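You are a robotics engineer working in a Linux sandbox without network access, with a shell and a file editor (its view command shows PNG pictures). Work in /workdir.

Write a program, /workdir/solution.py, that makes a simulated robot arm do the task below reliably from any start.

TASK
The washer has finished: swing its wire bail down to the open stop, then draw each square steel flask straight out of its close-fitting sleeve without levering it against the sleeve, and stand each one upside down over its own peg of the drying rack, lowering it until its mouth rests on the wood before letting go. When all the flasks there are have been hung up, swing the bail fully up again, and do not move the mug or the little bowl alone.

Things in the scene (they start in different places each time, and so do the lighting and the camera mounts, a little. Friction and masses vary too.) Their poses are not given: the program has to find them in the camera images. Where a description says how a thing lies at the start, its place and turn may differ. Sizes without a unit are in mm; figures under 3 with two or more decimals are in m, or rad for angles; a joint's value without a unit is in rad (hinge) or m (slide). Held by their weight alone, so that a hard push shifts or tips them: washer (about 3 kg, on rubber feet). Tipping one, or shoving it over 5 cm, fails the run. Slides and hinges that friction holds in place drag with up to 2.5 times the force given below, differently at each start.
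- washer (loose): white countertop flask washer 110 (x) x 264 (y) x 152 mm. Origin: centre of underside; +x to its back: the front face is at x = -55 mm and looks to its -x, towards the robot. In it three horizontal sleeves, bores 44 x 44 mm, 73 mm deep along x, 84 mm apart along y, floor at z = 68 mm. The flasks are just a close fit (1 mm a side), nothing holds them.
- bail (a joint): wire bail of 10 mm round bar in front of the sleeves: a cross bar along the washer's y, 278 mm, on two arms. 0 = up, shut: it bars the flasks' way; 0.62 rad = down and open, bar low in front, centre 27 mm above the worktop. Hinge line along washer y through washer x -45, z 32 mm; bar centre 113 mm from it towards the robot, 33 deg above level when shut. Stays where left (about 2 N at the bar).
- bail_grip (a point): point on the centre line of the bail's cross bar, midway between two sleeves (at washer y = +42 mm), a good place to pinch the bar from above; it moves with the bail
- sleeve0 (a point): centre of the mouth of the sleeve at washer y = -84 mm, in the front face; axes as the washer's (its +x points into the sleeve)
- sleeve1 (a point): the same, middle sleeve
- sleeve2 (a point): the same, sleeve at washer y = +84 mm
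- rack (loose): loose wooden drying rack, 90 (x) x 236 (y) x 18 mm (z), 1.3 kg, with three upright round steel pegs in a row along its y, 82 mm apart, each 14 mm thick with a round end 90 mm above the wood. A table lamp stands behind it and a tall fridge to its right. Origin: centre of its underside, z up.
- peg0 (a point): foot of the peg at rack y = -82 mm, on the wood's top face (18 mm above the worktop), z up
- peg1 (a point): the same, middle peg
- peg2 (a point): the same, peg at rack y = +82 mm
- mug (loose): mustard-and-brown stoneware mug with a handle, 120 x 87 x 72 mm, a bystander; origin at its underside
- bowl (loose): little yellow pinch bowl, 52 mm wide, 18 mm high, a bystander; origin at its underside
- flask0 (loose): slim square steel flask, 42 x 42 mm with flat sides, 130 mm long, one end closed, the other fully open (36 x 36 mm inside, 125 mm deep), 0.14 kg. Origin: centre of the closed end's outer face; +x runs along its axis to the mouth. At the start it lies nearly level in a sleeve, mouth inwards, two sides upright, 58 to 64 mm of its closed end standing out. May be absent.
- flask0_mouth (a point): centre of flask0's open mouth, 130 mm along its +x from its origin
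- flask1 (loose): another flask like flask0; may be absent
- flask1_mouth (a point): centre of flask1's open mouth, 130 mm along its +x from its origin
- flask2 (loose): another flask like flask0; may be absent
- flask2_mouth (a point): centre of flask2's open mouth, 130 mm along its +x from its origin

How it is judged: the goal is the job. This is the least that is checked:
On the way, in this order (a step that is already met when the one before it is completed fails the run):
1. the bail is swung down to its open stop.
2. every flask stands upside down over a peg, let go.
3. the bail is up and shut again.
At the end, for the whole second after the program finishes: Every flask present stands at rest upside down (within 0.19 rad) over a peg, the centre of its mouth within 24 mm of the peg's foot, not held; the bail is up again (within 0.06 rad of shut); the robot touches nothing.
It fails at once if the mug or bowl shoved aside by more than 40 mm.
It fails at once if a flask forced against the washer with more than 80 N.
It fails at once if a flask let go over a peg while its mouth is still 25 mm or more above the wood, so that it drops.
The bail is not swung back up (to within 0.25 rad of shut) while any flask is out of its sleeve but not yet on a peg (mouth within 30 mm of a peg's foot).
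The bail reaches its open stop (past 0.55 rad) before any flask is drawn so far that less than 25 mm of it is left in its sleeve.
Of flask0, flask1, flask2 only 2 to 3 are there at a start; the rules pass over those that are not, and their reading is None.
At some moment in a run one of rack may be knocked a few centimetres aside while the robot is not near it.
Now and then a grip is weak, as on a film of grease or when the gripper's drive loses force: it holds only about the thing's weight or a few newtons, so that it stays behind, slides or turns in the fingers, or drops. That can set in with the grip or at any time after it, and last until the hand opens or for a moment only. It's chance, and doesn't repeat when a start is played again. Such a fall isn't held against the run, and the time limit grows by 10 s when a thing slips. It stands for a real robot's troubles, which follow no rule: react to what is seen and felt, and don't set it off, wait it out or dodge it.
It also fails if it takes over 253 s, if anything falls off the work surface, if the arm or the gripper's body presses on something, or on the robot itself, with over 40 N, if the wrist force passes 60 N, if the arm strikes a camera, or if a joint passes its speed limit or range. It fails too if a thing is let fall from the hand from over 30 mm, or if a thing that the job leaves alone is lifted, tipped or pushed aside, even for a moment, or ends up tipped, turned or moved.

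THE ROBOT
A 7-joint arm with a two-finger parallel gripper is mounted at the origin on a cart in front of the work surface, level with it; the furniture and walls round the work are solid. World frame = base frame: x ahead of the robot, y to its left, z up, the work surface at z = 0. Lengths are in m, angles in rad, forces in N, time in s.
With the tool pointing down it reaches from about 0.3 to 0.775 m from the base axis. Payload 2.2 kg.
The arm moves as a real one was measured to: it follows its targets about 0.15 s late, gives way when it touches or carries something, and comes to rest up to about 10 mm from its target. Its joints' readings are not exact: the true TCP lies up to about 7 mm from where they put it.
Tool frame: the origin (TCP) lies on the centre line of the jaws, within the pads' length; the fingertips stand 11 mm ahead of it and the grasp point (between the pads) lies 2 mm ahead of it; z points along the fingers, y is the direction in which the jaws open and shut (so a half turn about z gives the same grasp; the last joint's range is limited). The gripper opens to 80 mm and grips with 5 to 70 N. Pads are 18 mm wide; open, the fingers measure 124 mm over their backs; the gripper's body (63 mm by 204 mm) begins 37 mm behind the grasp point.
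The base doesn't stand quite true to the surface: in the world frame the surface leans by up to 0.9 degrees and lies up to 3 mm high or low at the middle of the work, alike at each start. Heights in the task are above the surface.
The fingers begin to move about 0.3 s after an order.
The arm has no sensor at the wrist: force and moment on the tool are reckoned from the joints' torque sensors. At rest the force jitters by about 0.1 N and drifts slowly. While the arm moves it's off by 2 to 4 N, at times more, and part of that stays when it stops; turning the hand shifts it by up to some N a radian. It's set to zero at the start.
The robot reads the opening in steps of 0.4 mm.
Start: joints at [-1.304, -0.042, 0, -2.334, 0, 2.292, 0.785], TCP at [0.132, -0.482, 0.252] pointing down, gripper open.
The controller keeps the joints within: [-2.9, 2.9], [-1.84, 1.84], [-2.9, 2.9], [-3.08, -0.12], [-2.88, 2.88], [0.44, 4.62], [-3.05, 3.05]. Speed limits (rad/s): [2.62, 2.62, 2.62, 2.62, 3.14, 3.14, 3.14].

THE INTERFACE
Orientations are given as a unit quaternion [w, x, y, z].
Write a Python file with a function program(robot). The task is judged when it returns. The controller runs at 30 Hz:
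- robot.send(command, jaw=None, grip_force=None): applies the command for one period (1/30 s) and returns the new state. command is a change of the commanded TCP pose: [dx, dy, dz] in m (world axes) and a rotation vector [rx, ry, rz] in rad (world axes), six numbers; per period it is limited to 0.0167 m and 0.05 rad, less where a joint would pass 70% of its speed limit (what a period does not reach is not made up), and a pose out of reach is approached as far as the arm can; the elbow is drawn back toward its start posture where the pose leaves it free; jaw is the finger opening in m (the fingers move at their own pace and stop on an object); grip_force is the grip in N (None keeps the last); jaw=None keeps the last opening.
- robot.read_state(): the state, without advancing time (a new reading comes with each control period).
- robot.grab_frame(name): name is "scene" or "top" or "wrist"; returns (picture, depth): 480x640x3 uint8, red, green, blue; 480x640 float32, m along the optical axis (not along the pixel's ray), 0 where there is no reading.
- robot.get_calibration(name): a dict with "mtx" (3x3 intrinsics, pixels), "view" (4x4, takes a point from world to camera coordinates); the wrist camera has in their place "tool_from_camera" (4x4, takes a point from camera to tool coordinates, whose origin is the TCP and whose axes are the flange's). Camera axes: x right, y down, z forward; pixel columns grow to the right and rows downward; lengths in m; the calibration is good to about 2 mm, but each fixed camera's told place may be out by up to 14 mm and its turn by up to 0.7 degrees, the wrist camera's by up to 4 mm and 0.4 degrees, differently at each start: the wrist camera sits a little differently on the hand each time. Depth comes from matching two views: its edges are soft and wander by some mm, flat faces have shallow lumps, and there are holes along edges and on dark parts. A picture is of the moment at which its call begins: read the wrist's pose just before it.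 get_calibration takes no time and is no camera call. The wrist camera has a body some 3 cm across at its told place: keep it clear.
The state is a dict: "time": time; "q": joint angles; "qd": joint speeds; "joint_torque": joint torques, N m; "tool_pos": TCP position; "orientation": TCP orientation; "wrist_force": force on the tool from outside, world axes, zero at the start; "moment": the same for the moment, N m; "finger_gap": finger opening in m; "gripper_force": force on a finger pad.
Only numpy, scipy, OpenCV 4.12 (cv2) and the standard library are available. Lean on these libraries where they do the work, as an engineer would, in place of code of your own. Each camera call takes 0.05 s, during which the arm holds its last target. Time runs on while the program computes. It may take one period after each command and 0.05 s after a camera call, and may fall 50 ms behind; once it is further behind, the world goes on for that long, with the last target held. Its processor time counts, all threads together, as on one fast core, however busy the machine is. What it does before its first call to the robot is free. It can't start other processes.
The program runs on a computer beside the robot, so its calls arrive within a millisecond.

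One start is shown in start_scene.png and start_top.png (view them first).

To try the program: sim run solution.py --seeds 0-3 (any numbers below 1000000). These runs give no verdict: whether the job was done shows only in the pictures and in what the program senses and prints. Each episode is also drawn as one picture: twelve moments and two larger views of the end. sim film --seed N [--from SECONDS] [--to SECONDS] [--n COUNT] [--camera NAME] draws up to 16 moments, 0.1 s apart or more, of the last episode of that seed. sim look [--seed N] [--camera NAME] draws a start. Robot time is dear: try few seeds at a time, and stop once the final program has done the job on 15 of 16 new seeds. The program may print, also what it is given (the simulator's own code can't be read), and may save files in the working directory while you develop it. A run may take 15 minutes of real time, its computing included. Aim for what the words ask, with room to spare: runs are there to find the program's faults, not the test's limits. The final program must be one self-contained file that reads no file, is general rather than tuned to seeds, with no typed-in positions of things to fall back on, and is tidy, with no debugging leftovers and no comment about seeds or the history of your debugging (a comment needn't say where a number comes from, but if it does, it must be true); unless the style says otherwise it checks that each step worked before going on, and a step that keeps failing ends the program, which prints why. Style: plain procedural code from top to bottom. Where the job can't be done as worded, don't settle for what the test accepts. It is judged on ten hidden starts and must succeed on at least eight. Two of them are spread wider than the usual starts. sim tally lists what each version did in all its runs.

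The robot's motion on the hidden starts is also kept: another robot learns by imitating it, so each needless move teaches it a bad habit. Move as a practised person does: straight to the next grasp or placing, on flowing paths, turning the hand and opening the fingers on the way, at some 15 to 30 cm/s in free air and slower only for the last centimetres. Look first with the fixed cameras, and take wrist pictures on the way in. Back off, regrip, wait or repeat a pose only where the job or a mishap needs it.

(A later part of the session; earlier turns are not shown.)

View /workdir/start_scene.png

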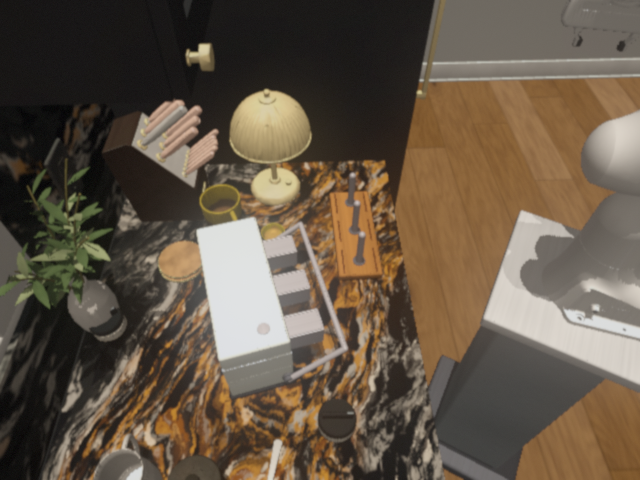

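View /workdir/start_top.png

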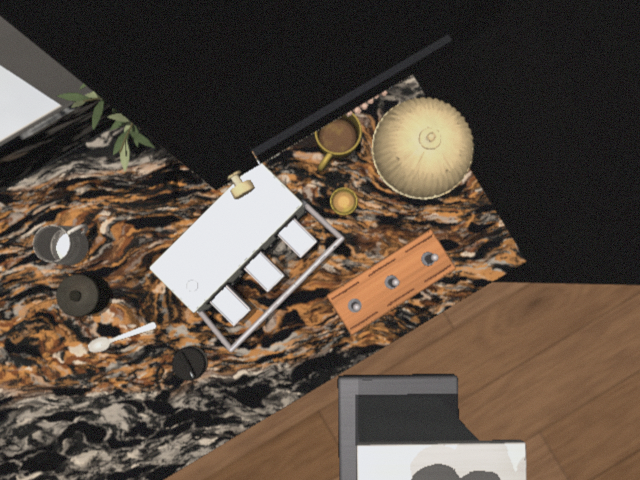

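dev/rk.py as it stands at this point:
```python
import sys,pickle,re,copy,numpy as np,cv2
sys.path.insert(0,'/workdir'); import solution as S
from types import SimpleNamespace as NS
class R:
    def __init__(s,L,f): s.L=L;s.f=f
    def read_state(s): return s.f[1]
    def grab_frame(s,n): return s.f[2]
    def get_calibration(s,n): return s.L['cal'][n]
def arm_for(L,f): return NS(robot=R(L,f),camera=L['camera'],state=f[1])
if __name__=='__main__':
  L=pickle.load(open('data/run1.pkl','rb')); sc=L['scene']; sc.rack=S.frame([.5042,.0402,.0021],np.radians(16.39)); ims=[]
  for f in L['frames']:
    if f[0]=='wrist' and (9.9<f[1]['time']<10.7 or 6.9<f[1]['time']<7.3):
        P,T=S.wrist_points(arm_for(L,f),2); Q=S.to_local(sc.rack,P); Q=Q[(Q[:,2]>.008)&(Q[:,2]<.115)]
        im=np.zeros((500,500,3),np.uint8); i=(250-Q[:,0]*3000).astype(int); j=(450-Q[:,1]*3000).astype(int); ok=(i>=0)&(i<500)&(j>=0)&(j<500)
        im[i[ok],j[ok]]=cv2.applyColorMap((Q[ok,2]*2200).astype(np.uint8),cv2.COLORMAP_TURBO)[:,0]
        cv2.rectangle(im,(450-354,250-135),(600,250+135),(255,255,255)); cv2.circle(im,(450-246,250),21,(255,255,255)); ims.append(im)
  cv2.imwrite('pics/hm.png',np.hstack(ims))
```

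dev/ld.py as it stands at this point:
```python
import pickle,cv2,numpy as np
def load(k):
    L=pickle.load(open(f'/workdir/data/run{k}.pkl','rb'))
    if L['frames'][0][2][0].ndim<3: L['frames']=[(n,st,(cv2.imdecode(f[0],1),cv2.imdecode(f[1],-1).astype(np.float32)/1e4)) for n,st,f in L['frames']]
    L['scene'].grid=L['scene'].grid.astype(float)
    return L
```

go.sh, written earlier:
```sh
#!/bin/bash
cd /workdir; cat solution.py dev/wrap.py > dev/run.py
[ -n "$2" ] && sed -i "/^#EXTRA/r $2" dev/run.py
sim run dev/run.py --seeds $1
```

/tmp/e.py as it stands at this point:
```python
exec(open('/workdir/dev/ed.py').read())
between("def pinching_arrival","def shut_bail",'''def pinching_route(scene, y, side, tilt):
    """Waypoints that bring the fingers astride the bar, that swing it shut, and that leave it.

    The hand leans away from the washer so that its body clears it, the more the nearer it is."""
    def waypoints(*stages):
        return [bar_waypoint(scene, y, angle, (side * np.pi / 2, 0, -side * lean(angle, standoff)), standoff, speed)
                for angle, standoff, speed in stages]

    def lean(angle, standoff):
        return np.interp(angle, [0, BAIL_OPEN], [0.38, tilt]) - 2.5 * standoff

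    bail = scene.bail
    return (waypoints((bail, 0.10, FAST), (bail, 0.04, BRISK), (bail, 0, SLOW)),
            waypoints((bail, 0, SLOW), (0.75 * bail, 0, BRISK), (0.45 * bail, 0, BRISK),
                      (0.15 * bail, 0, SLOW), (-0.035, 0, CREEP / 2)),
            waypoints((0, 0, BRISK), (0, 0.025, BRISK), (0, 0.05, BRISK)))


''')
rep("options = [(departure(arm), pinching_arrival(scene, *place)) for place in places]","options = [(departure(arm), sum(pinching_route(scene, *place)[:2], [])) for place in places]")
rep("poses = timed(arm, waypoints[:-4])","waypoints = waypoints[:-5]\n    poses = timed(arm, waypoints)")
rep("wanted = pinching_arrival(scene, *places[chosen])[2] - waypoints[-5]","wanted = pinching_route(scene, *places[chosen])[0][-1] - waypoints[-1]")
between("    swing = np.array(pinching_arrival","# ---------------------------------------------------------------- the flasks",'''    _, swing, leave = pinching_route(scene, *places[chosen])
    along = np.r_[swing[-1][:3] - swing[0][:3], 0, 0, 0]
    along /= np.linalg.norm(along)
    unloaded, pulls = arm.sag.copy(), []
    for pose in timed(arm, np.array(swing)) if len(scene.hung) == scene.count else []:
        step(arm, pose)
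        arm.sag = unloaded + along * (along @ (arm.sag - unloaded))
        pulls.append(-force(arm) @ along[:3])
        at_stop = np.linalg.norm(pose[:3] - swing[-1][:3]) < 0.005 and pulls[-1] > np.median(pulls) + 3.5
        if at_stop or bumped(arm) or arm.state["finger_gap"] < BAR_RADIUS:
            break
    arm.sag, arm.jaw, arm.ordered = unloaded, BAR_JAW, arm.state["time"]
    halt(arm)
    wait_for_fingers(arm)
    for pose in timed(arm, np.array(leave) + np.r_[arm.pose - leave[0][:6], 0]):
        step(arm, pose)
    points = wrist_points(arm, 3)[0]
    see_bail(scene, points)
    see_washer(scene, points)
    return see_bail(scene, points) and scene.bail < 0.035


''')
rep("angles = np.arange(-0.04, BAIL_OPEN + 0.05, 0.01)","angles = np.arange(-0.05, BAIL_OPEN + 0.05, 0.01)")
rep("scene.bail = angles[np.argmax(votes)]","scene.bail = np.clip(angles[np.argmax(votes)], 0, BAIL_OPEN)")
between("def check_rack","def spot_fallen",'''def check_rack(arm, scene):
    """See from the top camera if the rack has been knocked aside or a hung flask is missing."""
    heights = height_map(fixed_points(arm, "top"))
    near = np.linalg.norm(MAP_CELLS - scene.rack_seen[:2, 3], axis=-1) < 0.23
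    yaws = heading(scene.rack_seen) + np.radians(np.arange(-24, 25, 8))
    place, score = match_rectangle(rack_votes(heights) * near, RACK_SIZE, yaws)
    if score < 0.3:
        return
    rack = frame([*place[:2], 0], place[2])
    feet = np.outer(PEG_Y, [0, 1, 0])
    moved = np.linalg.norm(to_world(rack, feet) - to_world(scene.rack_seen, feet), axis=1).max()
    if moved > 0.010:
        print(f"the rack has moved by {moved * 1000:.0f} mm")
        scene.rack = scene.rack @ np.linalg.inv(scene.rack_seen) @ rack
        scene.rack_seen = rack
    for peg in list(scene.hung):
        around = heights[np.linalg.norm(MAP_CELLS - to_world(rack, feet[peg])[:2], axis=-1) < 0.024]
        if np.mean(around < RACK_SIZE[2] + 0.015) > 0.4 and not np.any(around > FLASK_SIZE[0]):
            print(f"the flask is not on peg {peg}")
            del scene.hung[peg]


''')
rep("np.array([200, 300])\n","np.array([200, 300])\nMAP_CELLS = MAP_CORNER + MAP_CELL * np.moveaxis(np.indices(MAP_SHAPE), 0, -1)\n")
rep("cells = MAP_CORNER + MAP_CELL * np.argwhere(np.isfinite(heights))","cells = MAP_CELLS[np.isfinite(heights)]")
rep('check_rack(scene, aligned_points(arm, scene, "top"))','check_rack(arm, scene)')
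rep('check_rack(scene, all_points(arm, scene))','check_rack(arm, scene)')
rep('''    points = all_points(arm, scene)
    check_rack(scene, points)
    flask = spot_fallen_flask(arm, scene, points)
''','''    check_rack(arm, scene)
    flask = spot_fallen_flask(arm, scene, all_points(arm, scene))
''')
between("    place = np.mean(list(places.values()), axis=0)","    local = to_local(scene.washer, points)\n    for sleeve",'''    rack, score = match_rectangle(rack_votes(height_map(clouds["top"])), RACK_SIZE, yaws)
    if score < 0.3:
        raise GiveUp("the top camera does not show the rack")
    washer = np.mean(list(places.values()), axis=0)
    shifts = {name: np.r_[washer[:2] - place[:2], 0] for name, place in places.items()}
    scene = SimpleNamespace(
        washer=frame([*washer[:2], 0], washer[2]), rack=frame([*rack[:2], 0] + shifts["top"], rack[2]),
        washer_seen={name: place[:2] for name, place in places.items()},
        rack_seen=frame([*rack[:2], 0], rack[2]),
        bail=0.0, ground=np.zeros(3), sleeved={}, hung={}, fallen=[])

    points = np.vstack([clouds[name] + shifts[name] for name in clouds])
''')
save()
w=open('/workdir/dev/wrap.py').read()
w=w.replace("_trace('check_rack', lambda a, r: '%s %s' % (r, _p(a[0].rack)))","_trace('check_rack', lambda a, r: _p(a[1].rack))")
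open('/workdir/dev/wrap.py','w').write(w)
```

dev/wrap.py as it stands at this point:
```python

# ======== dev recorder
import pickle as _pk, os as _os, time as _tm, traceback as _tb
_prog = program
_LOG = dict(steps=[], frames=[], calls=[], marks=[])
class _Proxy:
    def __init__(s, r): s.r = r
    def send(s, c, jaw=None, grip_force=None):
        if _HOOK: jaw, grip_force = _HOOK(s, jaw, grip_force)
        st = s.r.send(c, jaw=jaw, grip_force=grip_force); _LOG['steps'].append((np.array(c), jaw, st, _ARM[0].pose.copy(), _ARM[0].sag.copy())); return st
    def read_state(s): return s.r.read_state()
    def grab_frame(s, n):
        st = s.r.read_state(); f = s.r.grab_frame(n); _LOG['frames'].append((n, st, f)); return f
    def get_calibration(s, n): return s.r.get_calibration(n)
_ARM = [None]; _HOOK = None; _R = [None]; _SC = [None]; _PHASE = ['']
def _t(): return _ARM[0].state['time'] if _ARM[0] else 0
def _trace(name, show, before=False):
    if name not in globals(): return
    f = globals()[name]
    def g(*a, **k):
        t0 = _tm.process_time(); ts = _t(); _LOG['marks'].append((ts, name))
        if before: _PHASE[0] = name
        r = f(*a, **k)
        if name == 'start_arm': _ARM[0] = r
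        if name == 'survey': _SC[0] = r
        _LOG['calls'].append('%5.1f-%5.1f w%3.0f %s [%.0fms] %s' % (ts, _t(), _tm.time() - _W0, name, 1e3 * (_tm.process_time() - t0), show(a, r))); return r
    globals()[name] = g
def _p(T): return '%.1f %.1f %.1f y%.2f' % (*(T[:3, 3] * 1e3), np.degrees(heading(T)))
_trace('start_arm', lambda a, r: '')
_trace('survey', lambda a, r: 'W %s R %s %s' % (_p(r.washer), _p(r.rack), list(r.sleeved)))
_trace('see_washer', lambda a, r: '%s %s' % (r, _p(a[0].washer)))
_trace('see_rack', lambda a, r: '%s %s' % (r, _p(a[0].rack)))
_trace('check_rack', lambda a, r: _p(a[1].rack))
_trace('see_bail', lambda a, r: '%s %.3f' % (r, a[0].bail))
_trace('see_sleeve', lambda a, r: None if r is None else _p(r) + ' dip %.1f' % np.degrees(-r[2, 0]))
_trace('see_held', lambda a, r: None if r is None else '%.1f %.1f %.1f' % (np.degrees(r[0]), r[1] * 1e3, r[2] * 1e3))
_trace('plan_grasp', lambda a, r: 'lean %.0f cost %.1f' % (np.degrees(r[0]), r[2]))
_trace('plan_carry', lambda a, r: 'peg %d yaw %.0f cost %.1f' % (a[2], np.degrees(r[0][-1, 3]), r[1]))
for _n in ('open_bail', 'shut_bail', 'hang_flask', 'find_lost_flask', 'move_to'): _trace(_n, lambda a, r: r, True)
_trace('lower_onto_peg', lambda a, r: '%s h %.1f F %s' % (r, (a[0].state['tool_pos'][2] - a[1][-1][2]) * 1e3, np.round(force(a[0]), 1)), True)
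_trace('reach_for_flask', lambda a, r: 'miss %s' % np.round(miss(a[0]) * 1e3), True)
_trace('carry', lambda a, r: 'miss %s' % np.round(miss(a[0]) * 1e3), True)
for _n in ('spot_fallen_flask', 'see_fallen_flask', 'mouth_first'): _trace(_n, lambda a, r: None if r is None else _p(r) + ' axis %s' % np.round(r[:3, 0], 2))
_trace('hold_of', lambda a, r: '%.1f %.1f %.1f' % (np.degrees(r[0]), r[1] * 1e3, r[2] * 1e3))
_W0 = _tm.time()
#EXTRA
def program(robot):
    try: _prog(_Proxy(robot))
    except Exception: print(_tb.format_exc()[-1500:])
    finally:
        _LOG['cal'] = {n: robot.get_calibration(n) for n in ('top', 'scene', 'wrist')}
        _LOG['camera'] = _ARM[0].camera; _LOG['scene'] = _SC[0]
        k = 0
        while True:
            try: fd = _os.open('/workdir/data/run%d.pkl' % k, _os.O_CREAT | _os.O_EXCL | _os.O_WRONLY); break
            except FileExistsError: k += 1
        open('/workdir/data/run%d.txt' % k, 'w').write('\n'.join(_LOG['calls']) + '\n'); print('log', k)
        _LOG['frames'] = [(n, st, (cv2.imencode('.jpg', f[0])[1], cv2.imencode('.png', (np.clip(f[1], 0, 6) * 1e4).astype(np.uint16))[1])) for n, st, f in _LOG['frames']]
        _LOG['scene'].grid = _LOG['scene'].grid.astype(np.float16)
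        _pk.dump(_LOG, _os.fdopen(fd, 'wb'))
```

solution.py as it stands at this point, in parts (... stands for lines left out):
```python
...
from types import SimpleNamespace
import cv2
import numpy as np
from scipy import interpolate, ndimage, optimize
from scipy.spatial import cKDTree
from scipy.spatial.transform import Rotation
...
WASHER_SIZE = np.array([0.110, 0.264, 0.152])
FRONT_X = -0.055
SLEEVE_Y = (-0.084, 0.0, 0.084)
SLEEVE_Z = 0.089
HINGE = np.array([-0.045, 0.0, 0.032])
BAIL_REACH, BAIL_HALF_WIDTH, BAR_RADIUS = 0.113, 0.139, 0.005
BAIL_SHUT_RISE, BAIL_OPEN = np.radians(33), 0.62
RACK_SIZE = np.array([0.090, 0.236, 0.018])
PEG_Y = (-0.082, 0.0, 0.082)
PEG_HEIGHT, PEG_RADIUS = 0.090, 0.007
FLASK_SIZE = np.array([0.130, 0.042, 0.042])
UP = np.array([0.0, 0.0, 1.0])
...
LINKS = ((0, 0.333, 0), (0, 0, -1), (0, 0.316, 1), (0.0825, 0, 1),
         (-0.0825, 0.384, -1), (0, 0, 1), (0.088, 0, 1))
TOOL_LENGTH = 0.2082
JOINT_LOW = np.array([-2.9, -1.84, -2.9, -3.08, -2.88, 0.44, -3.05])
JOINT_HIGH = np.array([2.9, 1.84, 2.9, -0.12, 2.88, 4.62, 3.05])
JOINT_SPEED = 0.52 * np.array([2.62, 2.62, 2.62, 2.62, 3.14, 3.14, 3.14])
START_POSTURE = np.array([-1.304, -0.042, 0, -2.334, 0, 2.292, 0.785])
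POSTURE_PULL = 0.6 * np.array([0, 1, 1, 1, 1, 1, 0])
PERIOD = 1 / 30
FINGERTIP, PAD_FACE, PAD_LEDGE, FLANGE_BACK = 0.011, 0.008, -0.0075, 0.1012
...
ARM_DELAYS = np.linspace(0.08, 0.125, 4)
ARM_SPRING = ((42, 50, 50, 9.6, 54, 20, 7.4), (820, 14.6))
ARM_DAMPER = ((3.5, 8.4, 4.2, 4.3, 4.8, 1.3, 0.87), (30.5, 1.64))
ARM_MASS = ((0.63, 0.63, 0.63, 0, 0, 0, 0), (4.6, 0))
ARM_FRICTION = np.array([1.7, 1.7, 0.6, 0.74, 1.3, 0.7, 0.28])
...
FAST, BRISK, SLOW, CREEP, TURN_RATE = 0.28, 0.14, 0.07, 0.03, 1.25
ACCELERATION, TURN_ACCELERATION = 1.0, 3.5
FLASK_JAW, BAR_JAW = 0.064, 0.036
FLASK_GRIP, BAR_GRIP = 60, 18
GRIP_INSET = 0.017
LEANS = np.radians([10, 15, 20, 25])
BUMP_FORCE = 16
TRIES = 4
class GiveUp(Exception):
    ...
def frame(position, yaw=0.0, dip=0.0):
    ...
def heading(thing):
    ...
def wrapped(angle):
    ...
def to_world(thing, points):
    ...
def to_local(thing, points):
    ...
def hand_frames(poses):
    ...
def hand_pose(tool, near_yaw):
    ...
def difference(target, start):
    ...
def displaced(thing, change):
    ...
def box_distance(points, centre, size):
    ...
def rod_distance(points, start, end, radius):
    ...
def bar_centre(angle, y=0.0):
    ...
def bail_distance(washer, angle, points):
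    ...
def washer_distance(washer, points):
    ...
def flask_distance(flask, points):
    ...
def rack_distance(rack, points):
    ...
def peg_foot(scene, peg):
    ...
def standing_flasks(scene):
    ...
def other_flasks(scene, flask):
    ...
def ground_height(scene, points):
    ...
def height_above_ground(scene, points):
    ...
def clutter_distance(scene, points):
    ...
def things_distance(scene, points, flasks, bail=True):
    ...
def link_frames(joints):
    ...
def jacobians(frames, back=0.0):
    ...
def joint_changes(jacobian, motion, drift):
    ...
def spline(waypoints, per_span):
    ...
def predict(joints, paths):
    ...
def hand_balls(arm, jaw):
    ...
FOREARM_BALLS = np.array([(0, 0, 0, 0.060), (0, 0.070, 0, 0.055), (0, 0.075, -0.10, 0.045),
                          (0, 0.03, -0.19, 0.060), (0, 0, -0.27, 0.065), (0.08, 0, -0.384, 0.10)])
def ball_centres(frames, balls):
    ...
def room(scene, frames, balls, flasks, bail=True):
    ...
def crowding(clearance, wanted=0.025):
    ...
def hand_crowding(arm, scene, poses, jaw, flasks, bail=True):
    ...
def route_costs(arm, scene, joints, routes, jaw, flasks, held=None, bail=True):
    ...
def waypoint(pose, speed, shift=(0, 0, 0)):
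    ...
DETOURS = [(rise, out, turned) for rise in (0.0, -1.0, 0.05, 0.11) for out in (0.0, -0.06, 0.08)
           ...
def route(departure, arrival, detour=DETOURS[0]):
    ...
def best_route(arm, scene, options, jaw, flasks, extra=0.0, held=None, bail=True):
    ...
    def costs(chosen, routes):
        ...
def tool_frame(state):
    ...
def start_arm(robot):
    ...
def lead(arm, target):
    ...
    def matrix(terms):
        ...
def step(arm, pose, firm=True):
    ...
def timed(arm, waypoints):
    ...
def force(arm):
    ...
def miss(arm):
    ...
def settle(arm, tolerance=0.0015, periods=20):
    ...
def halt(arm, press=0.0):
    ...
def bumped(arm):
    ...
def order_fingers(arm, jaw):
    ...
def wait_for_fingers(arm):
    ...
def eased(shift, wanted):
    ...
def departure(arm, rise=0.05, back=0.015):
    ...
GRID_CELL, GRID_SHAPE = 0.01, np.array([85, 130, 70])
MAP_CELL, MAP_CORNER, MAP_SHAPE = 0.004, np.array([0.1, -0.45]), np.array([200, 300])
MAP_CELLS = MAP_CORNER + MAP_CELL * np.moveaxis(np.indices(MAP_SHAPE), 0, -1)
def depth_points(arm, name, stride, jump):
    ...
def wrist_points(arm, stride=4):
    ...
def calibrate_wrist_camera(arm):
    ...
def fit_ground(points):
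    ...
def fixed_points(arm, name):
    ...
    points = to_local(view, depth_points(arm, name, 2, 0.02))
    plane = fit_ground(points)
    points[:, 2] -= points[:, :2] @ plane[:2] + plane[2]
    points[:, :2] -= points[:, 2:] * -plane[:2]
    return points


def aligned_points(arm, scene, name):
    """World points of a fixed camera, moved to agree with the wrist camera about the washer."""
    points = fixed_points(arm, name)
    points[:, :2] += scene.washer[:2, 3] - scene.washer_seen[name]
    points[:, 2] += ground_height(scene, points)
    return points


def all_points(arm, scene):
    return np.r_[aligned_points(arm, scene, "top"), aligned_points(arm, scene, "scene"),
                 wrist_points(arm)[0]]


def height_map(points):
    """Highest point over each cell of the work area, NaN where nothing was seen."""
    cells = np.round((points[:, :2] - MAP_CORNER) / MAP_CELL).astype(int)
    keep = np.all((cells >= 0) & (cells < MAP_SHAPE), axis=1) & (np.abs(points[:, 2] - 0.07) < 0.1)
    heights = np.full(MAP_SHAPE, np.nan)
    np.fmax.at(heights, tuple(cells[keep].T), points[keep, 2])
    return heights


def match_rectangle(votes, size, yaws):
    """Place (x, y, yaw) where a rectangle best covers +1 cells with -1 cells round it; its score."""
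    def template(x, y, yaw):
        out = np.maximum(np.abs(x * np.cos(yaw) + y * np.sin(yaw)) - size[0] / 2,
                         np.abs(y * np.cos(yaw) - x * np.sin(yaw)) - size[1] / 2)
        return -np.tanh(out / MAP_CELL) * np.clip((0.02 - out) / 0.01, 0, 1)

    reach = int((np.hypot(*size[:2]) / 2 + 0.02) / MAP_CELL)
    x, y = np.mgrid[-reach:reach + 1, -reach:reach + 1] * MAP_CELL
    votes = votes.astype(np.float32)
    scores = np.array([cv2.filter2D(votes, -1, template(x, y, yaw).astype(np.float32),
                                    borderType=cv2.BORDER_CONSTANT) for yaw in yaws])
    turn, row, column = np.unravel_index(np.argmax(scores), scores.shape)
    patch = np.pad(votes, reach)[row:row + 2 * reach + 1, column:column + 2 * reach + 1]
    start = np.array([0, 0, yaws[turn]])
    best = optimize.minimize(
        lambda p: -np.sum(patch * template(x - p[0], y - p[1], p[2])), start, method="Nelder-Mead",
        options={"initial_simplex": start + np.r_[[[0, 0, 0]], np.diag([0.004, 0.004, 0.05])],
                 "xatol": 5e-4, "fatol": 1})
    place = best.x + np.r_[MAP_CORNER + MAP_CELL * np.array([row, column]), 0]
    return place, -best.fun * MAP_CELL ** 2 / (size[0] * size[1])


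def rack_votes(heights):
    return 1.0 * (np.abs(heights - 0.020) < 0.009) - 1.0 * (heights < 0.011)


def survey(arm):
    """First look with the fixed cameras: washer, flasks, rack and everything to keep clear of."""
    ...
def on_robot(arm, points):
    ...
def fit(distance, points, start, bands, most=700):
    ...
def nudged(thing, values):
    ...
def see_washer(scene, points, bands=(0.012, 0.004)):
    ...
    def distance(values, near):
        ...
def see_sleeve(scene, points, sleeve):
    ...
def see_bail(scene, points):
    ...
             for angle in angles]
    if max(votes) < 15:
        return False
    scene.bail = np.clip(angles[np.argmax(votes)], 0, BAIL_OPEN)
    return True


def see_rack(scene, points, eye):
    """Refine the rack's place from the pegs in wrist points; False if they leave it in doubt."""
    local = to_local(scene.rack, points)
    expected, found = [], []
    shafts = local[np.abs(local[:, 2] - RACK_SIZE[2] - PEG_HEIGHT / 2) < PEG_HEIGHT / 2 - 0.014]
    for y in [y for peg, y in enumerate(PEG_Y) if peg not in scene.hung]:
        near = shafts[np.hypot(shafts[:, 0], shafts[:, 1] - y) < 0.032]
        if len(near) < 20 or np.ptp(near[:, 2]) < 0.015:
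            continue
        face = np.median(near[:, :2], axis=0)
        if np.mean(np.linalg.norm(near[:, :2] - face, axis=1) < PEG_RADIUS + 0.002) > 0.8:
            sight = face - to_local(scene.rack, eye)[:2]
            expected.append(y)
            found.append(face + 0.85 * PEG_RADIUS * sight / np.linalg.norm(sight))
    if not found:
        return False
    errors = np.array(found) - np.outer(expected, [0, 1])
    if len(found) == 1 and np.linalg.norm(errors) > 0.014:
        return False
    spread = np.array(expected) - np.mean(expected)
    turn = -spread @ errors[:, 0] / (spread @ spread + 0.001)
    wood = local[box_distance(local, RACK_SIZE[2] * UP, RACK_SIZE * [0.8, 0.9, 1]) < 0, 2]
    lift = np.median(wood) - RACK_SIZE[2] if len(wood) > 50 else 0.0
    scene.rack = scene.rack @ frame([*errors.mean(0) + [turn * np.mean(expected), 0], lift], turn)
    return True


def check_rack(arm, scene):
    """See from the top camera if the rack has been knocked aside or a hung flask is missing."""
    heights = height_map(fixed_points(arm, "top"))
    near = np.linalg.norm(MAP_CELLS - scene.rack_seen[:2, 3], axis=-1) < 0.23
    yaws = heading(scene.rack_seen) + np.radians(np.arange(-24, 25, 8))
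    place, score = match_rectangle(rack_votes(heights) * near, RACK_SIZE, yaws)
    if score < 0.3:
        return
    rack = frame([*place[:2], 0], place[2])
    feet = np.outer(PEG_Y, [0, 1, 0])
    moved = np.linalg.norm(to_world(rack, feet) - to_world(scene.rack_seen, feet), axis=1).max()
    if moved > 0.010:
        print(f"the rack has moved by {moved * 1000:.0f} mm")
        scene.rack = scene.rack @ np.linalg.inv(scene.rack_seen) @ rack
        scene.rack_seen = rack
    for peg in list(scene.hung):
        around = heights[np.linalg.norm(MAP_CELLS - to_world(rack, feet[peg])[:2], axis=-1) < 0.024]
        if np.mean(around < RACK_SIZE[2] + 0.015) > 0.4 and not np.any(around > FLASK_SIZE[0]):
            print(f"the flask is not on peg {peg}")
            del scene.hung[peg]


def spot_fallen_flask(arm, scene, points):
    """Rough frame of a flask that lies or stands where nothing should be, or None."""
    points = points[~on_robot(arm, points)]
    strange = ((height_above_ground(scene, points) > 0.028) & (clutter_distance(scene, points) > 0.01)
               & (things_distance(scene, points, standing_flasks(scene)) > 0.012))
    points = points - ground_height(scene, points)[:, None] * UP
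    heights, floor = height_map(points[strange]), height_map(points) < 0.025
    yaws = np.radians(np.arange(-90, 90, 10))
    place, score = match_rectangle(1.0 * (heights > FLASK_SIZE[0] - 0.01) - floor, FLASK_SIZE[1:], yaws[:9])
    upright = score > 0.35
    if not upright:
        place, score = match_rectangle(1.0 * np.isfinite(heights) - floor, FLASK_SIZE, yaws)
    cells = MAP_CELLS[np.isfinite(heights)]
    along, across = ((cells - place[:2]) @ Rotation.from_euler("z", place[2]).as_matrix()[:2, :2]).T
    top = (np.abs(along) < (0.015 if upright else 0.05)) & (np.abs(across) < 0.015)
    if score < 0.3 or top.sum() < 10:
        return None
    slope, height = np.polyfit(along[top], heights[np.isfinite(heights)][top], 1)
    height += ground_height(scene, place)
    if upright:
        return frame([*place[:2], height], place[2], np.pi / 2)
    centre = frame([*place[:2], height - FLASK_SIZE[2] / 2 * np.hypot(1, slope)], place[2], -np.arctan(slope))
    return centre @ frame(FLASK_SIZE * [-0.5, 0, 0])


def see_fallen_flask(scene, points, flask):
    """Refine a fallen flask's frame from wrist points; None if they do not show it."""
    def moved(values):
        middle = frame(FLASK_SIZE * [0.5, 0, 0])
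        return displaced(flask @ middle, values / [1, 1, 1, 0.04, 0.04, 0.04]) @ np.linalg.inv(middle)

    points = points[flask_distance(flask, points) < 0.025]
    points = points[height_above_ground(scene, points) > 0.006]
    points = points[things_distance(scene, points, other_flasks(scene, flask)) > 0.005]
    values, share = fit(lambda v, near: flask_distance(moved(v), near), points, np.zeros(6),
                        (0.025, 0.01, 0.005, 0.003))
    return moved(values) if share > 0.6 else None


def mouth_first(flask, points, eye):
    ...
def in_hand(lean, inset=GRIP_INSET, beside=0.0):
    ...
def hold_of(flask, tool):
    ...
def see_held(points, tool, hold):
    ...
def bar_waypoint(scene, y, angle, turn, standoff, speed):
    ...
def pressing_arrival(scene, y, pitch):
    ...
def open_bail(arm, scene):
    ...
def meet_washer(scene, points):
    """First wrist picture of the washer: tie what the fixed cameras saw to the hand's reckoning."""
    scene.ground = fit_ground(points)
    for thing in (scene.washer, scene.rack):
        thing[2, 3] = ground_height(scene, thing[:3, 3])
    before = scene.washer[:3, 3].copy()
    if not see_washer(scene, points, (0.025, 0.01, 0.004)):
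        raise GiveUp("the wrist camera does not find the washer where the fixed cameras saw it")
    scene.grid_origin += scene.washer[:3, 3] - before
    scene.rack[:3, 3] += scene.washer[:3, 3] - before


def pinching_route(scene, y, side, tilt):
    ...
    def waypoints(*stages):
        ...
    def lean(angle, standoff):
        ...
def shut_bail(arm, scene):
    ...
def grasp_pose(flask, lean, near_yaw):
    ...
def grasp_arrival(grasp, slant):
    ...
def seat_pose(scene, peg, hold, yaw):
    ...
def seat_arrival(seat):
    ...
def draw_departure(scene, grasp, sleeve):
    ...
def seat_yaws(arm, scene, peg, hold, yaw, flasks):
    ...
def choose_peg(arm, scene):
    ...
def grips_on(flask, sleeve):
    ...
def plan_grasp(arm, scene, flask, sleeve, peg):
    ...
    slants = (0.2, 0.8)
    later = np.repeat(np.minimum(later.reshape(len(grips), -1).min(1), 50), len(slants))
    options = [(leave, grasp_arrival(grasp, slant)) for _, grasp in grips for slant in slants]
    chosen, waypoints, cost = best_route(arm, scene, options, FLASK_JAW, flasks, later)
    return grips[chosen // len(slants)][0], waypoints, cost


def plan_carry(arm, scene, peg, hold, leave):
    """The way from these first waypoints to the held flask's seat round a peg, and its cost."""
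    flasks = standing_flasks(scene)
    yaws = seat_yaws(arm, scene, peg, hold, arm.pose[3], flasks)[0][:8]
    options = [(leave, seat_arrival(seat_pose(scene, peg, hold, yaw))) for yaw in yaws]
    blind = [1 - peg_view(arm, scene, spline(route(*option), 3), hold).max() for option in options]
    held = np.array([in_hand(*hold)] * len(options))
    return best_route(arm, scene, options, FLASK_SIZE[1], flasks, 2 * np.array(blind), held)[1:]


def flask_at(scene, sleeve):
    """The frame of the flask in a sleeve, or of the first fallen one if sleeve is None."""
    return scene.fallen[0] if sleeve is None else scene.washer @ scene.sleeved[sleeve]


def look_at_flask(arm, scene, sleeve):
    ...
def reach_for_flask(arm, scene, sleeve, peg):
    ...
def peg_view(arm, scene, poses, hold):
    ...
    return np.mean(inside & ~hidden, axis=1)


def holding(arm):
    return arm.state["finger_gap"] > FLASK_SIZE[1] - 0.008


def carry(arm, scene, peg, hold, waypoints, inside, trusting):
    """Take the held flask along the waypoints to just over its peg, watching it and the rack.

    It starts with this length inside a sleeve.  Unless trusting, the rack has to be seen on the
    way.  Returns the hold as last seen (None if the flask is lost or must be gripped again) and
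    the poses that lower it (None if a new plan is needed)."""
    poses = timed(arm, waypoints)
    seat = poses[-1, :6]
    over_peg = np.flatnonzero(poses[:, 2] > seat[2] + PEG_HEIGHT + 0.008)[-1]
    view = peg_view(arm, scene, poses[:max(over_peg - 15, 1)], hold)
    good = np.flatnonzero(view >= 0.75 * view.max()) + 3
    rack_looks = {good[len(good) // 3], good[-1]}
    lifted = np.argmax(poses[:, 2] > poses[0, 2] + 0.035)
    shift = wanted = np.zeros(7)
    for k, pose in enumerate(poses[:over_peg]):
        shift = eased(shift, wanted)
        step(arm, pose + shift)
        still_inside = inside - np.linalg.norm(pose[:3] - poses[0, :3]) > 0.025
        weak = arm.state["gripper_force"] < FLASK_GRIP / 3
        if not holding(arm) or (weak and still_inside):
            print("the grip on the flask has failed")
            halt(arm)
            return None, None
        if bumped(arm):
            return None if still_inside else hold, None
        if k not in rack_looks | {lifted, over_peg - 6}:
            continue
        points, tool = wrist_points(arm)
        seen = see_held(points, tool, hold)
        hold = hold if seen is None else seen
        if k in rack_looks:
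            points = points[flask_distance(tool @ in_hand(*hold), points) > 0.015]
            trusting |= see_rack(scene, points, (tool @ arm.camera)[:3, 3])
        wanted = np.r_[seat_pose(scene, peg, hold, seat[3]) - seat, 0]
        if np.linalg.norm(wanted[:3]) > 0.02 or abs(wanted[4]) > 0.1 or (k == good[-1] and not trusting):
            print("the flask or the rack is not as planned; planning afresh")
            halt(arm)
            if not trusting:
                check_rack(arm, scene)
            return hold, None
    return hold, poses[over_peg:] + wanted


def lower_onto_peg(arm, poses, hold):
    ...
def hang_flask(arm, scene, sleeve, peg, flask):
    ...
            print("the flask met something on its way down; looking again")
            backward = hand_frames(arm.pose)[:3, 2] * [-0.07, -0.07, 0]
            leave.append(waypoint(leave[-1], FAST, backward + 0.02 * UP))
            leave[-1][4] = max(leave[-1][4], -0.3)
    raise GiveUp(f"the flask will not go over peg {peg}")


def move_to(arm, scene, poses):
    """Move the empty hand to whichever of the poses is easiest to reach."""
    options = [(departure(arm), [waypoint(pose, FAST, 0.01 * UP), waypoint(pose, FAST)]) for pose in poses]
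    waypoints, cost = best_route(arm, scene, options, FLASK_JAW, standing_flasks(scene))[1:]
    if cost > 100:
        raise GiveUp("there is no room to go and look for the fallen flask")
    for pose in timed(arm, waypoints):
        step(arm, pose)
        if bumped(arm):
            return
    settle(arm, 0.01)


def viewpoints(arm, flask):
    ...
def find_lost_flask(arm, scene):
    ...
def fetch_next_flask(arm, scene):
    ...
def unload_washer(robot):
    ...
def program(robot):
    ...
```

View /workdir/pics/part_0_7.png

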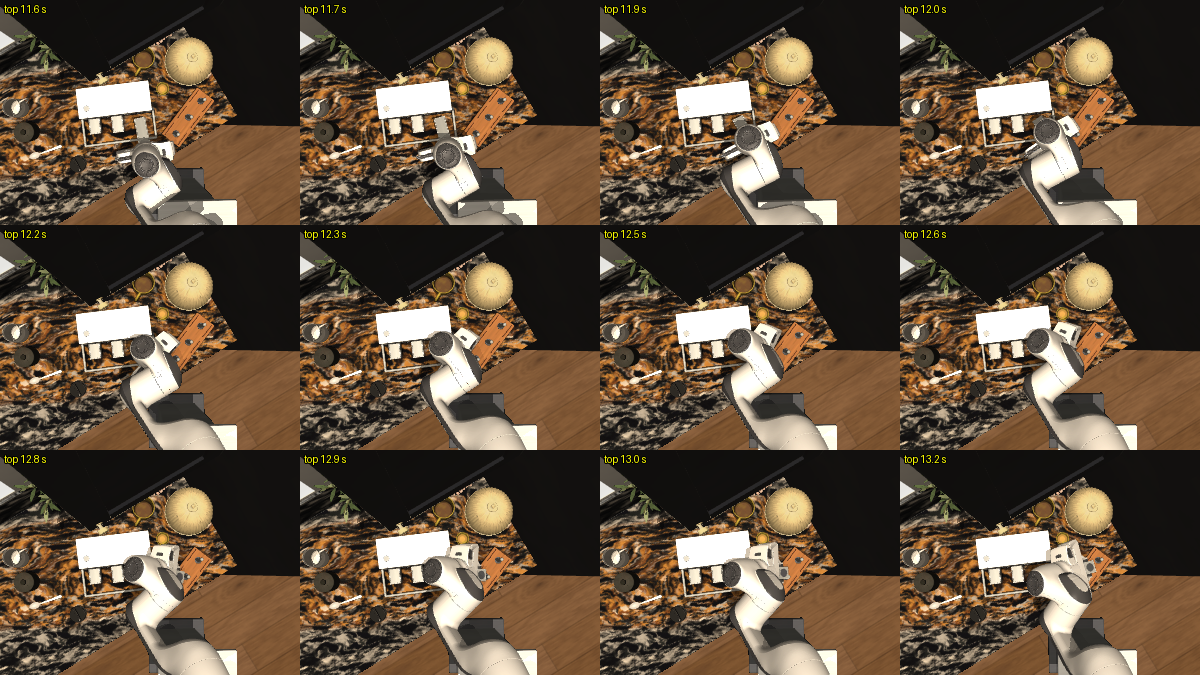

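```bash
cd /workdir; cat > dev/t4.py <<'E'
from rk import *
from ld import load
L=load(15); sc=L['scene']; print([(f[0],round(f[1]['time'],1)) for f in L['frames'][-8:]])
P=[]
for f in L['frames'][-3:]:
    a=arm_for(L,f); P.append(S.wrist_points(a)[0] if f[0]=='wrist' else S.aligned_points(a,sc,f[0]))
P=np.vstack(P); points=P[~S.on_robot(a,P)]
st=((S.height_above_ground(sc, points) > 0.028) & (S.clutter_distance(sc, points) > 0.01) & (S.things_distance(sc, points, S.standing_flasks(sc)) > 0.012))
points=points-S.ground_height(sc,points)[:,None]*S.UP
H=S.height_map(points[st]); fl=S.height_map(points)<.025
im=cv2.applyColorMap((np.nan_to_num(H)*1500).astype(np.uint8),cv2.COLORMAP_TURBO); im[np.isnan(H)]=0; im[fl]=60
cv2.imwrite('pics/hm.png',cv2.resize(im[::-1,::-1],None,fx=4,fy=4,interpolation=0))
print(S.match_rectangle(1.0*(H>.12)-fl,S.FLASK_SIZE[1:],np.radians(np.arange(-90,0,10))),S.match_rectangle(1.0*np.isfinite(H)-fl,S.FLASK_SIZE,np.radians(np.arange(-90,90,10))))
E
python3 dev/t4.py
```

View /workdir/pics/hm.png

```text
[('wrist', 25.5), ('top', 27.4), ('top', 27.4), ('scene', 27.4), ('wrist', 27.5), ('top', 30.2), ('scene', 30.2), ('wrist', 30.3)]
(array([ 0.31622125,  0.47424794, -1.57064016]), np.float64(1.1752358896787845)) (array([ 0.59614679, -0.02261648, -0.6162991 ]), np.float64(0.9649070776721393))
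```

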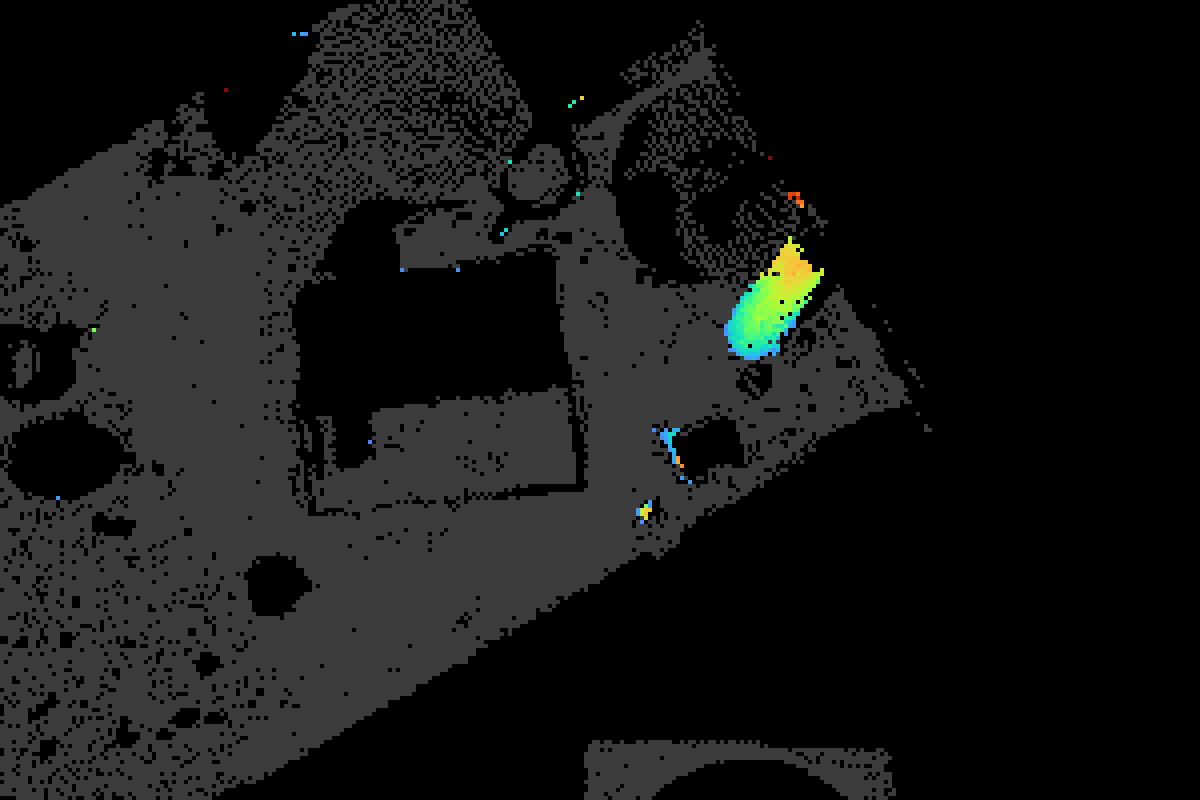

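```bash
cd /workdir; cat > /tmp/e.py <<'E'
exec(open('/workdir/dev/ed.py').read())
between("def aligned_points","def all_points",'''def aligned_points(arm, scene, name):
    """World points of a fixed camera, moved to agree with the wrist camera."""
    points = fixed_points(arm, name) + scene.shifts[name]
    points[:, 2] += ground_height(scene, points)
    return points


''')
between("def match_rectangle","def rack_votes",'''def rectangle(x, y, yaw, size):
    """Template for a rectangle centred on x = y = 0: +1 inside it and -1 in a band round it."""
    out = np.maximum(np.abs(x * np.cos(yaw) + y * np.sin(yaw)) - size[0] / 2,
                     np.abs(y * np.cos(yaw) - x * np.sin(yaw)) - size[1] / 2)
    template = -np.tanh(out / MAP_CELL) * np.clip((0.02 - out) / 0.01, 0, 1)
    return template * MAP_CELL ** 2 / (size[0] * size[1])


def match_rectangle(votes, size, yaws):
    """The place (x, y, yaw) where a rectangle's template best agrees with the votes; its score."""
    reach = int((np.hypot(*size[:2]) / 2 + 0.02) / MAP_CELL)
    x, y = np.mgrid[-reach:reach + 1, -reach:reach + 1] * MAP_CELL
    votes = votes.astype(np.float32)
    scores = np.array([cv2.filter2D(votes, -1, rectangle(x, y, yaw, size).astype(np.float32),
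                                    borderType=cv2.BORDER_CONSTANT) for yaw in yaws])
    turn, row, column = np.unravel_index(np.argmax(scores), scores.shape)
    patch = np.pad(votes, reach)[row:row + 2 * reach + 1, column:column + 2 * reach + 1]
    simplex = np.r_[[[0, 0, 0]], np.diag([0.004, 0.004, 0.05])] + [0, 0, yaws[turn]]
    best = optimize.minimize(
        lambda p: -np.sum(patch * rectangle(x - p[0], y - p[1], p[2], size)), simplex[0],
        method="Nelder-Mead", options={"initial_simplex": simplex, "xatol": 5e-4, "fatol": 1e-3})
    return best.x + np.r_[MAP_CELLS[row, column], 0], -best.fun


''')
rep('''        washer_seen={name: place[:2] for name, place in places.items()},
        rack_seen=frame([*rack[:2], 0], rack[2]),
        bail=0.0,''','''        shifts=shifts, rack_as_surveyed=True, bail=0.0,''')
rep('''    scene.grid_origin += scene.washer[:3, 3] - before
    scene.rack[:3, 3] += scene.washer[:3, 3] - before
''','''    correction = (scene.washer[:3, 3] - before) * [1, 1, 0]
    for place in (scene.grid_origin, scene.rack[:3, 3], *scene.shifts.values()):
        place += correction
''')
between("def see_rack","def see_fallen_flask",'''def see_rack(scene, points, eye):
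    """Refine the rack's place from the pegs in wrist points; False if it is not where it was."""
    local, eye = to_local(scene.rack, points), to_local(scene.rack, eye)
    middle, half = RACK_SIZE[2] + PEG_HEIGHT / 2, PEG_HEIGHT / 2 - 0.014
    shafts, rays = local[np.abs(local[:, 2] - middle) < half], local - eye
    seen, errors, seen_through = [], [], False
    for y in [y for peg, y in enumerate(PEG_Y) if peg not in scene.hung]:
        near = shafts[np.hypot(shafts[:, 0], shafts[:, 1] - y) < 0.034]
        face = np.median(near[:, :2], axis=0) if len(near) >= 20 else None
        if (face is not None and np.ptp(near[:, 2]) > 0.015
                and np.mean(np.linalg.norm(near[:, :2] - face, axis=1) < PEG_RADIUS + 0.002) > 0.8):
            sight = (face - eye[:2]) / np.linalg.norm(face - eye[:2])
            seen.append(y)
            errors.append(face + 0.85 * PEG_RADIUS * sight - [0, y])
        else:
            share = rays[:, :2] @ ([0, y] - eye[:2]) / np.sum(rays[:, :2] ** 2, axis=1)
            passing = np.abs(eye + share[:, None] * rays - [0, y, middle])[(share > 0) & (share < 0.85)]
            seen_through |= np.sum(np.all(passing < [0.003, 0.003, half], axis=1)) > 40
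    if not seen:
        return not seen_through
    errors, spread = np.array(errors), np.array(seen) - np.mean(seen)
    turn = -spread @ errors[:, 0] / (spread @ spread + 0.001)
    wood = local[box_distance(local, RACK_SIZE[2] * UP, RACK_SIZE * [0.8, 0.9, 1]) < 0, 2]
    lift = np.median(wood) - RACK_SIZE[2] if len(wood) > 50 else 0.0
    rack = scene.rack @ frame([*errors.mean(0) + [turn * np.mean(seen), 0], lift], turn)
    in_place = np.linalg.norm(errors, axis=1).max() < 0.017
    if in_place and scene.rack_as_surveyed:
        scene.shifts["top"][:2] += rack[:2, 3] - scene.rack[:2, 3]
    scene.rack, scene.rack_as_surveyed = rack, False
    return in_place


def check_rack(arm, scene):
    """Look from the top for flasks missing from the rack; False if it is not where it was."""
    heights = height_map(fixed_points(arm, "top") + scene.shifts["top"])
    x, y = np.moveaxis(MAP_CELLS - scene.rack[:2, 3], -1, 0)
    votes = rack_votes(heights) * (np.hypot(x, y) < 0.23)
    yaw = heading(scene.rack)
    place, score = match_rectangle(votes, RACK_SIZE, yaw + np.radians([-12, 0, 12]))
    gain = score - np.sum(votes * rectangle(x, y, yaw, RACK_SIZE))
    moved = np.linalg.norm(place[:2] - scene.rack[:2, 3])
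    in_place = moved + PEG_Y[2] * abs(place[2] - yaw) < 0.02 or gain < 0.04 + 0.05 * score
    if not in_place:
        print(f"the rack has moved by {moved * 1000:.0f} mm")
        scene.rack, scene.rack_as_surveyed = frame([*place[:2], scene.rack[2, 3]], place[2]), False
    for peg in list(scene.hung):
        around = heights[np.linalg.norm(MAP_CELLS - peg_foot(scene, peg)[:2], axis=-1) < 0.024]
        if np.mean(around < RACK_SIZE[2] + 0.015) > 0.4 and not np.any(around > FLASK_SIZE[0]):
            print(f"the flask is not on peg {peg}")
            del scene.hung[peg]
    return in_place


def spot_fallen_flask(arm, scene):
    """Rough frame of a flask that lies or stands where nothing should be, or None."""
    points = np.r_[aligned_points(arm, scene, "top"), aligned_points(arm, scene, "scene"),
                   wrist_points(arm)[0]]
    points = points[np.abs(height_above_ground(scene, points) - 0.1) < 0.072]
    points = points[(clutter_distance(scene, points) > 0.01) & ~on_robot(arm, points)]
    heights = height_map(points[things_distance(scene, points, standing_flasks(scene)) > 0.012])
    patches = ndimage.label(ndimage.binary_opening(ndimage.binary_closing(np.isfinite(heights)),
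                                                   np.ones((4, 4))))[0]
    sizes = np.bincount(patches.ravel(), minlength=2)[1:]
    patch = (patches == 1 + np.argmax(sizes)) & np.isfinite(heights)
    if patch.sum() < 60:
        return None
    cells, heights = MAP_CELLS[patch], heights[patch]
    middle, sides, degrees = cv2.minAreaRect(cells.astype(np.float32))
    yaw = np.radians(degrees + 90 * (sides[1] > sides[0]))
    if max(sides) < 0.08 and np.median(heights) > FLASK_SIZE[0] - 0.025:
        return frame([*middle, np.percentile(heights, 75)], yaw, np.pi / 2)
    along, across = ((cells - middle) @ frame(0, yaw)[:2, :2]).T
    ridge = (np.abs(along) < 0.35 * max(sides)) & (np.abs(across) < 0.014)
    slope, top = np.polyfit(along[ridge], heights[ridge], 1)
    centre = frame([*middle, top - FLASK_SIZE[2] / 2 * np.hypot(1, slope)], yaw, -np.arctan(slope))
    return centre @ frame(FLASK_SIZE * [-0.5, 0, 0])


''')
between("def all_points","def height_map","")
rep("spot_fallen_flask(arm, scene, all_points(arm, scene))","spot_fallen_flask(arm, scene)")
between("def plan_carry","def flask_at",'''def plan_carry(arm, scene, peg, hold, departures, blind_cost):
    """The way by one of the departures to the held flask's seat round a peg, and its cost.

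    A way on which the wrist camera never sees the pegs costs blind_cost more."""
    flasks = standing_flasks(scene)
    yaws = seat_yaws(arm, scene, peg, hold, arm.pose[3], flasks)[0][:8]
    options = [(leave, seat_arrival(seat_pose(scene, peg, hold, yaw)))
               for leave in departures for yaw in yaws]
    views = np.array([peg_view(arm, scene, spline(route(*option), 3), hold).max() for option in options])
    held = np.array([in_hand(*hold)] * len(options))
    return best_route(arm, scene, options, FLASK_SIZE[1], flasks,
                      blind_cost * np.clip(1 - views / 0.6, 0, 1), held)[1:]


def fresh_departures(arm, seat, look):
    """Departures from mid-carry; if the rack needs a look, also by way of a view from either side."""
    rise = np.clip(seat[2] + PEG_HEIGHT + 0.025 - arm.pose[2], 0.004, 0.09)
    leave = departure(arm, rise, back=0.0)
    departures = [leave]
    for side in (-1, 1) if look else ():
        view = waypoint(leave[-1], FAST, frame(0, arm.pose[3])[:3, :3] @ [0.08, side * 0.07, 0])
        view[4] = max(view[4], -0.3)
        departures.append([*leave[:2], view])
    return departures


''')
between("def carry(","def move_to",'''def carry(arm, scene, peg, hold, waypoints, inside):
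    """Take the held flask, with this length in a sleeve, to just over its peg, watching all the way.

    Returns how it went ("arrived", "lost", "turned" in the fingers, or "rack" not as planned),
    the hold as last seen, and the rest of the poses."""
    poses = timed(arm, waypoints)
    seat = poses[-1, :6]
    over_peg = np.flatnonzero(poses[:, 2] > seat[2] + PEG_HEIGHT + 0.008)[-1]
    view = peg_view(arm, scene, poses[:max(over_peg - 15, 1)], hold)
    good = np.flatnonzero(view >= 0.75 * view.max()) + 3
    looks = {np.argmax(poses[:, 2] > poses[0, 2] + 0.035), over_peg - 8}
    looks |= {good[len(good) // 3], good[-1]} if view.any() else set()
    shift = wanted = np.zeros(7)
    for k, pose in enumerate(poses[:over_peg]):
        shift = eased(shift, wanted)
        step(arm, pose + shift)
        still_inside = inside - np.linalg.norm(pose[:3] - poses[0, :3]) > 0.025
        if not holding(arm) or (still_inside and arm.state["gripper_force"] < FLASK_GRIP / 3):
            return "lost", hold, None
        if bumped(arm):
            return "lost" if still_inside else "rack", hold, None
        if k in looks:
            points, tool = wrist_points(arm)
            seen = see_held(points, tool, hold)
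            hold = hold if seen is None else seen
            points = points[flask_distance(tool @ in_hand(*hold), points) > 0.015]
            if not see_rack(scene, points, (tool @ arm.camera)[:3, 3]):
                return "rack", hold, None
            wanted = np.r_[seat_pose(scene, peg, hold, seat[3]) - seat, 0]
            if np.linalg.norm(wanted[:3]) > 0.025 or abs(wanted[4]) > 0.12:
                return "turned", hold, None
    return "arrived", hold, poses[over_peg:] + wanted


def lower_onto_peg(arm, scene, poses, hold):
    """Go down the poses until the flask bears on something; True if it is round the peg, on the wood."""
    seat = poses[-1]
    mouth = to_world(in_hand(*hold), FLASK_SIZE * [1, 0, 0])
    if not check_rack(arm, scene):
        return False
    for _ in range(20):
        aside = to_world(tool_frame(arm.state), mouth) - to_world(hand_frames(seat), mouth)
        if np.linalg.norm(aside[:2]) < 0.008:
            break
        step(arm, poses[0])
    pushes = []
    further = seat - np.outer(np.arange(1, 16) * CREEP * PERIOD, [0, 0, 1, 0, 0, 0, 0])
    for pose in np.r_[poses[:-5], further]:
        step(arm, pose, firm=pose[2] > seat[2] + 0.005)
        pushes.append(force(arm)[2])
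        height = arm.state["tool_pos"][2] - seat[2]
        if len(pushes) > 6 and pushes[-1] - np.median(pushes[-20:-4]) > (4 if height < 0.015 else 8):
            break
    halt(arm, press=0.003)
    return height < 0.02 and check_rack(arm, scene)


def hang_flask(arm, scene, sleeve, peg, flask):
    """Grip the flask between the fingers, draw it and stand it over a peg; True if it hangs there."""
    arm.grip = FLASK_GRIP
    order_fingers(arm, 0.0)
    for _ in range(7):
        step(arm, arm.pose)
    look = not check_rack(arm, scene)
    grasp = hand_pose(tool_frame(arm.state), arm.pose[3])
    hold = hold_of(flask, tool_frame(arm.state))
    departures = [draw_departure(scene, grasp, sleeve)]
    arm.sag += difference(hand_frames(grasp), hand_frames(arm.pose)) / 2
    arm.pose = grasp
    if sleeve is None:
        inside = 0.0
        del scene.fallen[0]
    else:
        inside = scene.sleeved.pop(sleeve)[0, 3] + FLASK_SIZE[0] - FRONT_X
    for _ in range(2 * TRIES):
        waypoints, cost = plan_carry(arm, scene, peg, hold, departures, 10 if look else 2)
        if cost > 100:
            raise GiveUp(f"there is no room to hang a flask on peg {peg}")
        wait_for_fingers(arm)
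        outcome, hold, lowering = carry(arm, scene, peg, hold, waypoints, inside)
        if outcome == "arrived" and lower_onto_peg(arm, scene, lowering, hold) and holding(arm):
            scene.hung[peg] = np.linalg.inv(scene.rack) @ tool_frame(arm.state) @ in_hand(*hold)
            return True
        halt(arm)
        if outcome == "lost" or not holding(arm):
            print("the grip on the flask has failed")
            return False
        print("the flask has turned in the fingers" if outcome == "turned" else "the peg is not as planned")
        if outcome == "rack":
            check_rack(arm, scene)
        inside, look = 0.0, outcome != "turned"
        departures = fresh_departures(arm, seat_pose(scene, peg, hold, 0.0), look)
    raise GiveUp(f"the flask will not go over peg {peg}")


''')
save()
w=open('/workdir/dev/wrap.py').read()
w=w.replace("lambda a, r: _p(a[1].rack))","lambda a, r: '%s %s' % (r, _p(a[1].rack)))").replace("a[1][-1][2]","a[2][-1][2]").replace("_trace('carry', lambda a, r: 'miss %s' % np.round(miss(a[0]) * 1e3), True)","_trace('carry', lambda a, r: r[0], True)")
open('/workdir/dev/wrap.py','w').write(w)
E
python3 /tmp/e.py;  time dev/go.sh 0,7,11,12,13,14,15,16 2>&1 | grep -v drawn
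```

```text
seed 0: ran (13.86 s, 0.81 s of it while the program computed)
  peaks (forces smoothed over 0.04 s; joint_speed as a share of its limit): {'wrist_N': 9.94, 'joint_speed': 0.59}
  printed:
    the rack has moved by 44 mm
    the peg is not as planned
    Gave up: there is no room to hang a flask on peg 0.
    log 17
seed 7: ran (28.95 s, 1.68 s of it while the program computed)
  peaks (forces smoothed over 0.04 s; joint_speed as a share of its limit): {'wrist_N': 11.36, 'joint_speed': 0.67}
  printed:
    the peg is not as planned
    the rack has moved by 41 mm
    the rack has moved by 64 mm
    the peg is not as planned
    the rack has moved by 78 mm
    the peg is not as planned
    the peg is not as planned
    the rack has moved by 18 mm
    the rack has moved by 71 mm
    the peg is not as planned
    the rack has moved by 85 mm
    the peg is not as planned
    the rack has moved by 85 mm
    the peg is not as planned
    Gave up: there is no room to hang a flask on peg 0.
    log 18
seed 11: ran (75.1 s, 2.72 s of it while the program computed)
  peaks (forces smoothed over 0.04 s; joint_speed as a share of its limit): {'wrist_N': 12.71, 'joint_speed': 0.56}
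  printed:
    the grip on the flask has failed
    Gave up: too many failed tries, with 3 of 3 flasks hung up and the bail at 0.06 rad.
    log 21
seed 12: ran (38.82 s, 1.55 s of it while the program computed)
  peaks (forces smoothed over 0.04 s; joint_speed as a share of its limit): {'wrist_N': 14.38, 'joint_speed': 0.52}
  printed:
    the rack has moved by 6 mm
    the peg is not as planned
    the flask has turned in the fingers
    the rack has moved by 5 mm
    the peg is not as planned
    the rack has moved by 17 mm
    2 flasks hung up and the bail shut
    log 19
seed 13: ran (65.23 s, 2.4 s of it while the program computed)
  peaks (forces smoothed over 0.04 s; joint_speed as a share of its limit): {'wrist_N': 10.91, 'joint_speed': 0.59}
  printed:
    Gave up: too many failed tries, with 2 of 2 flasks hung up and the bail at 0.06 rad.
    log 22
seed 14: ran (31.66 s, 1.24 s of it while the program computed)
  peaks (forces smoothed over 0.04 s; joint_speed as a share of its limit): {'wrist_N': 7.29, 'joint_speed': 0.67}
  printed:
    the peg is not as planned
    Gave up: there is no room to hang a flask on peg 2.
    log 20
seed 15: ran (35.98 s, 1.32 s of it while the program computed)
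  peaks (forces smoothed over 0.04 s; joint_speed as a share of its limit): {'wrist_N': 13.93, 'joint_speed': 0.55}
  printed:
    the hand met something; stopping
    the flask has turned in the fingers
    the rack has moved by 31 mm
    2 flasks hung up and the bail shut
    log 23
seed 16: ran (50.99 s, 1.71 s of it while the program computed)
  peaks (forces smoothed over 0.04 s; joint_speed as a share of its limit): {'wrist_N': 14.34, 'joint_speed': 0.66}
  printed:
    the grip on the flask has failed
    the grip on the flask has failed
    the flask has turned in the fingers
    3 flasks hung up and the bail shut
    log 24
8 run

real	12m25.555s
user	0m0.052s
sys	0m0.020s
```

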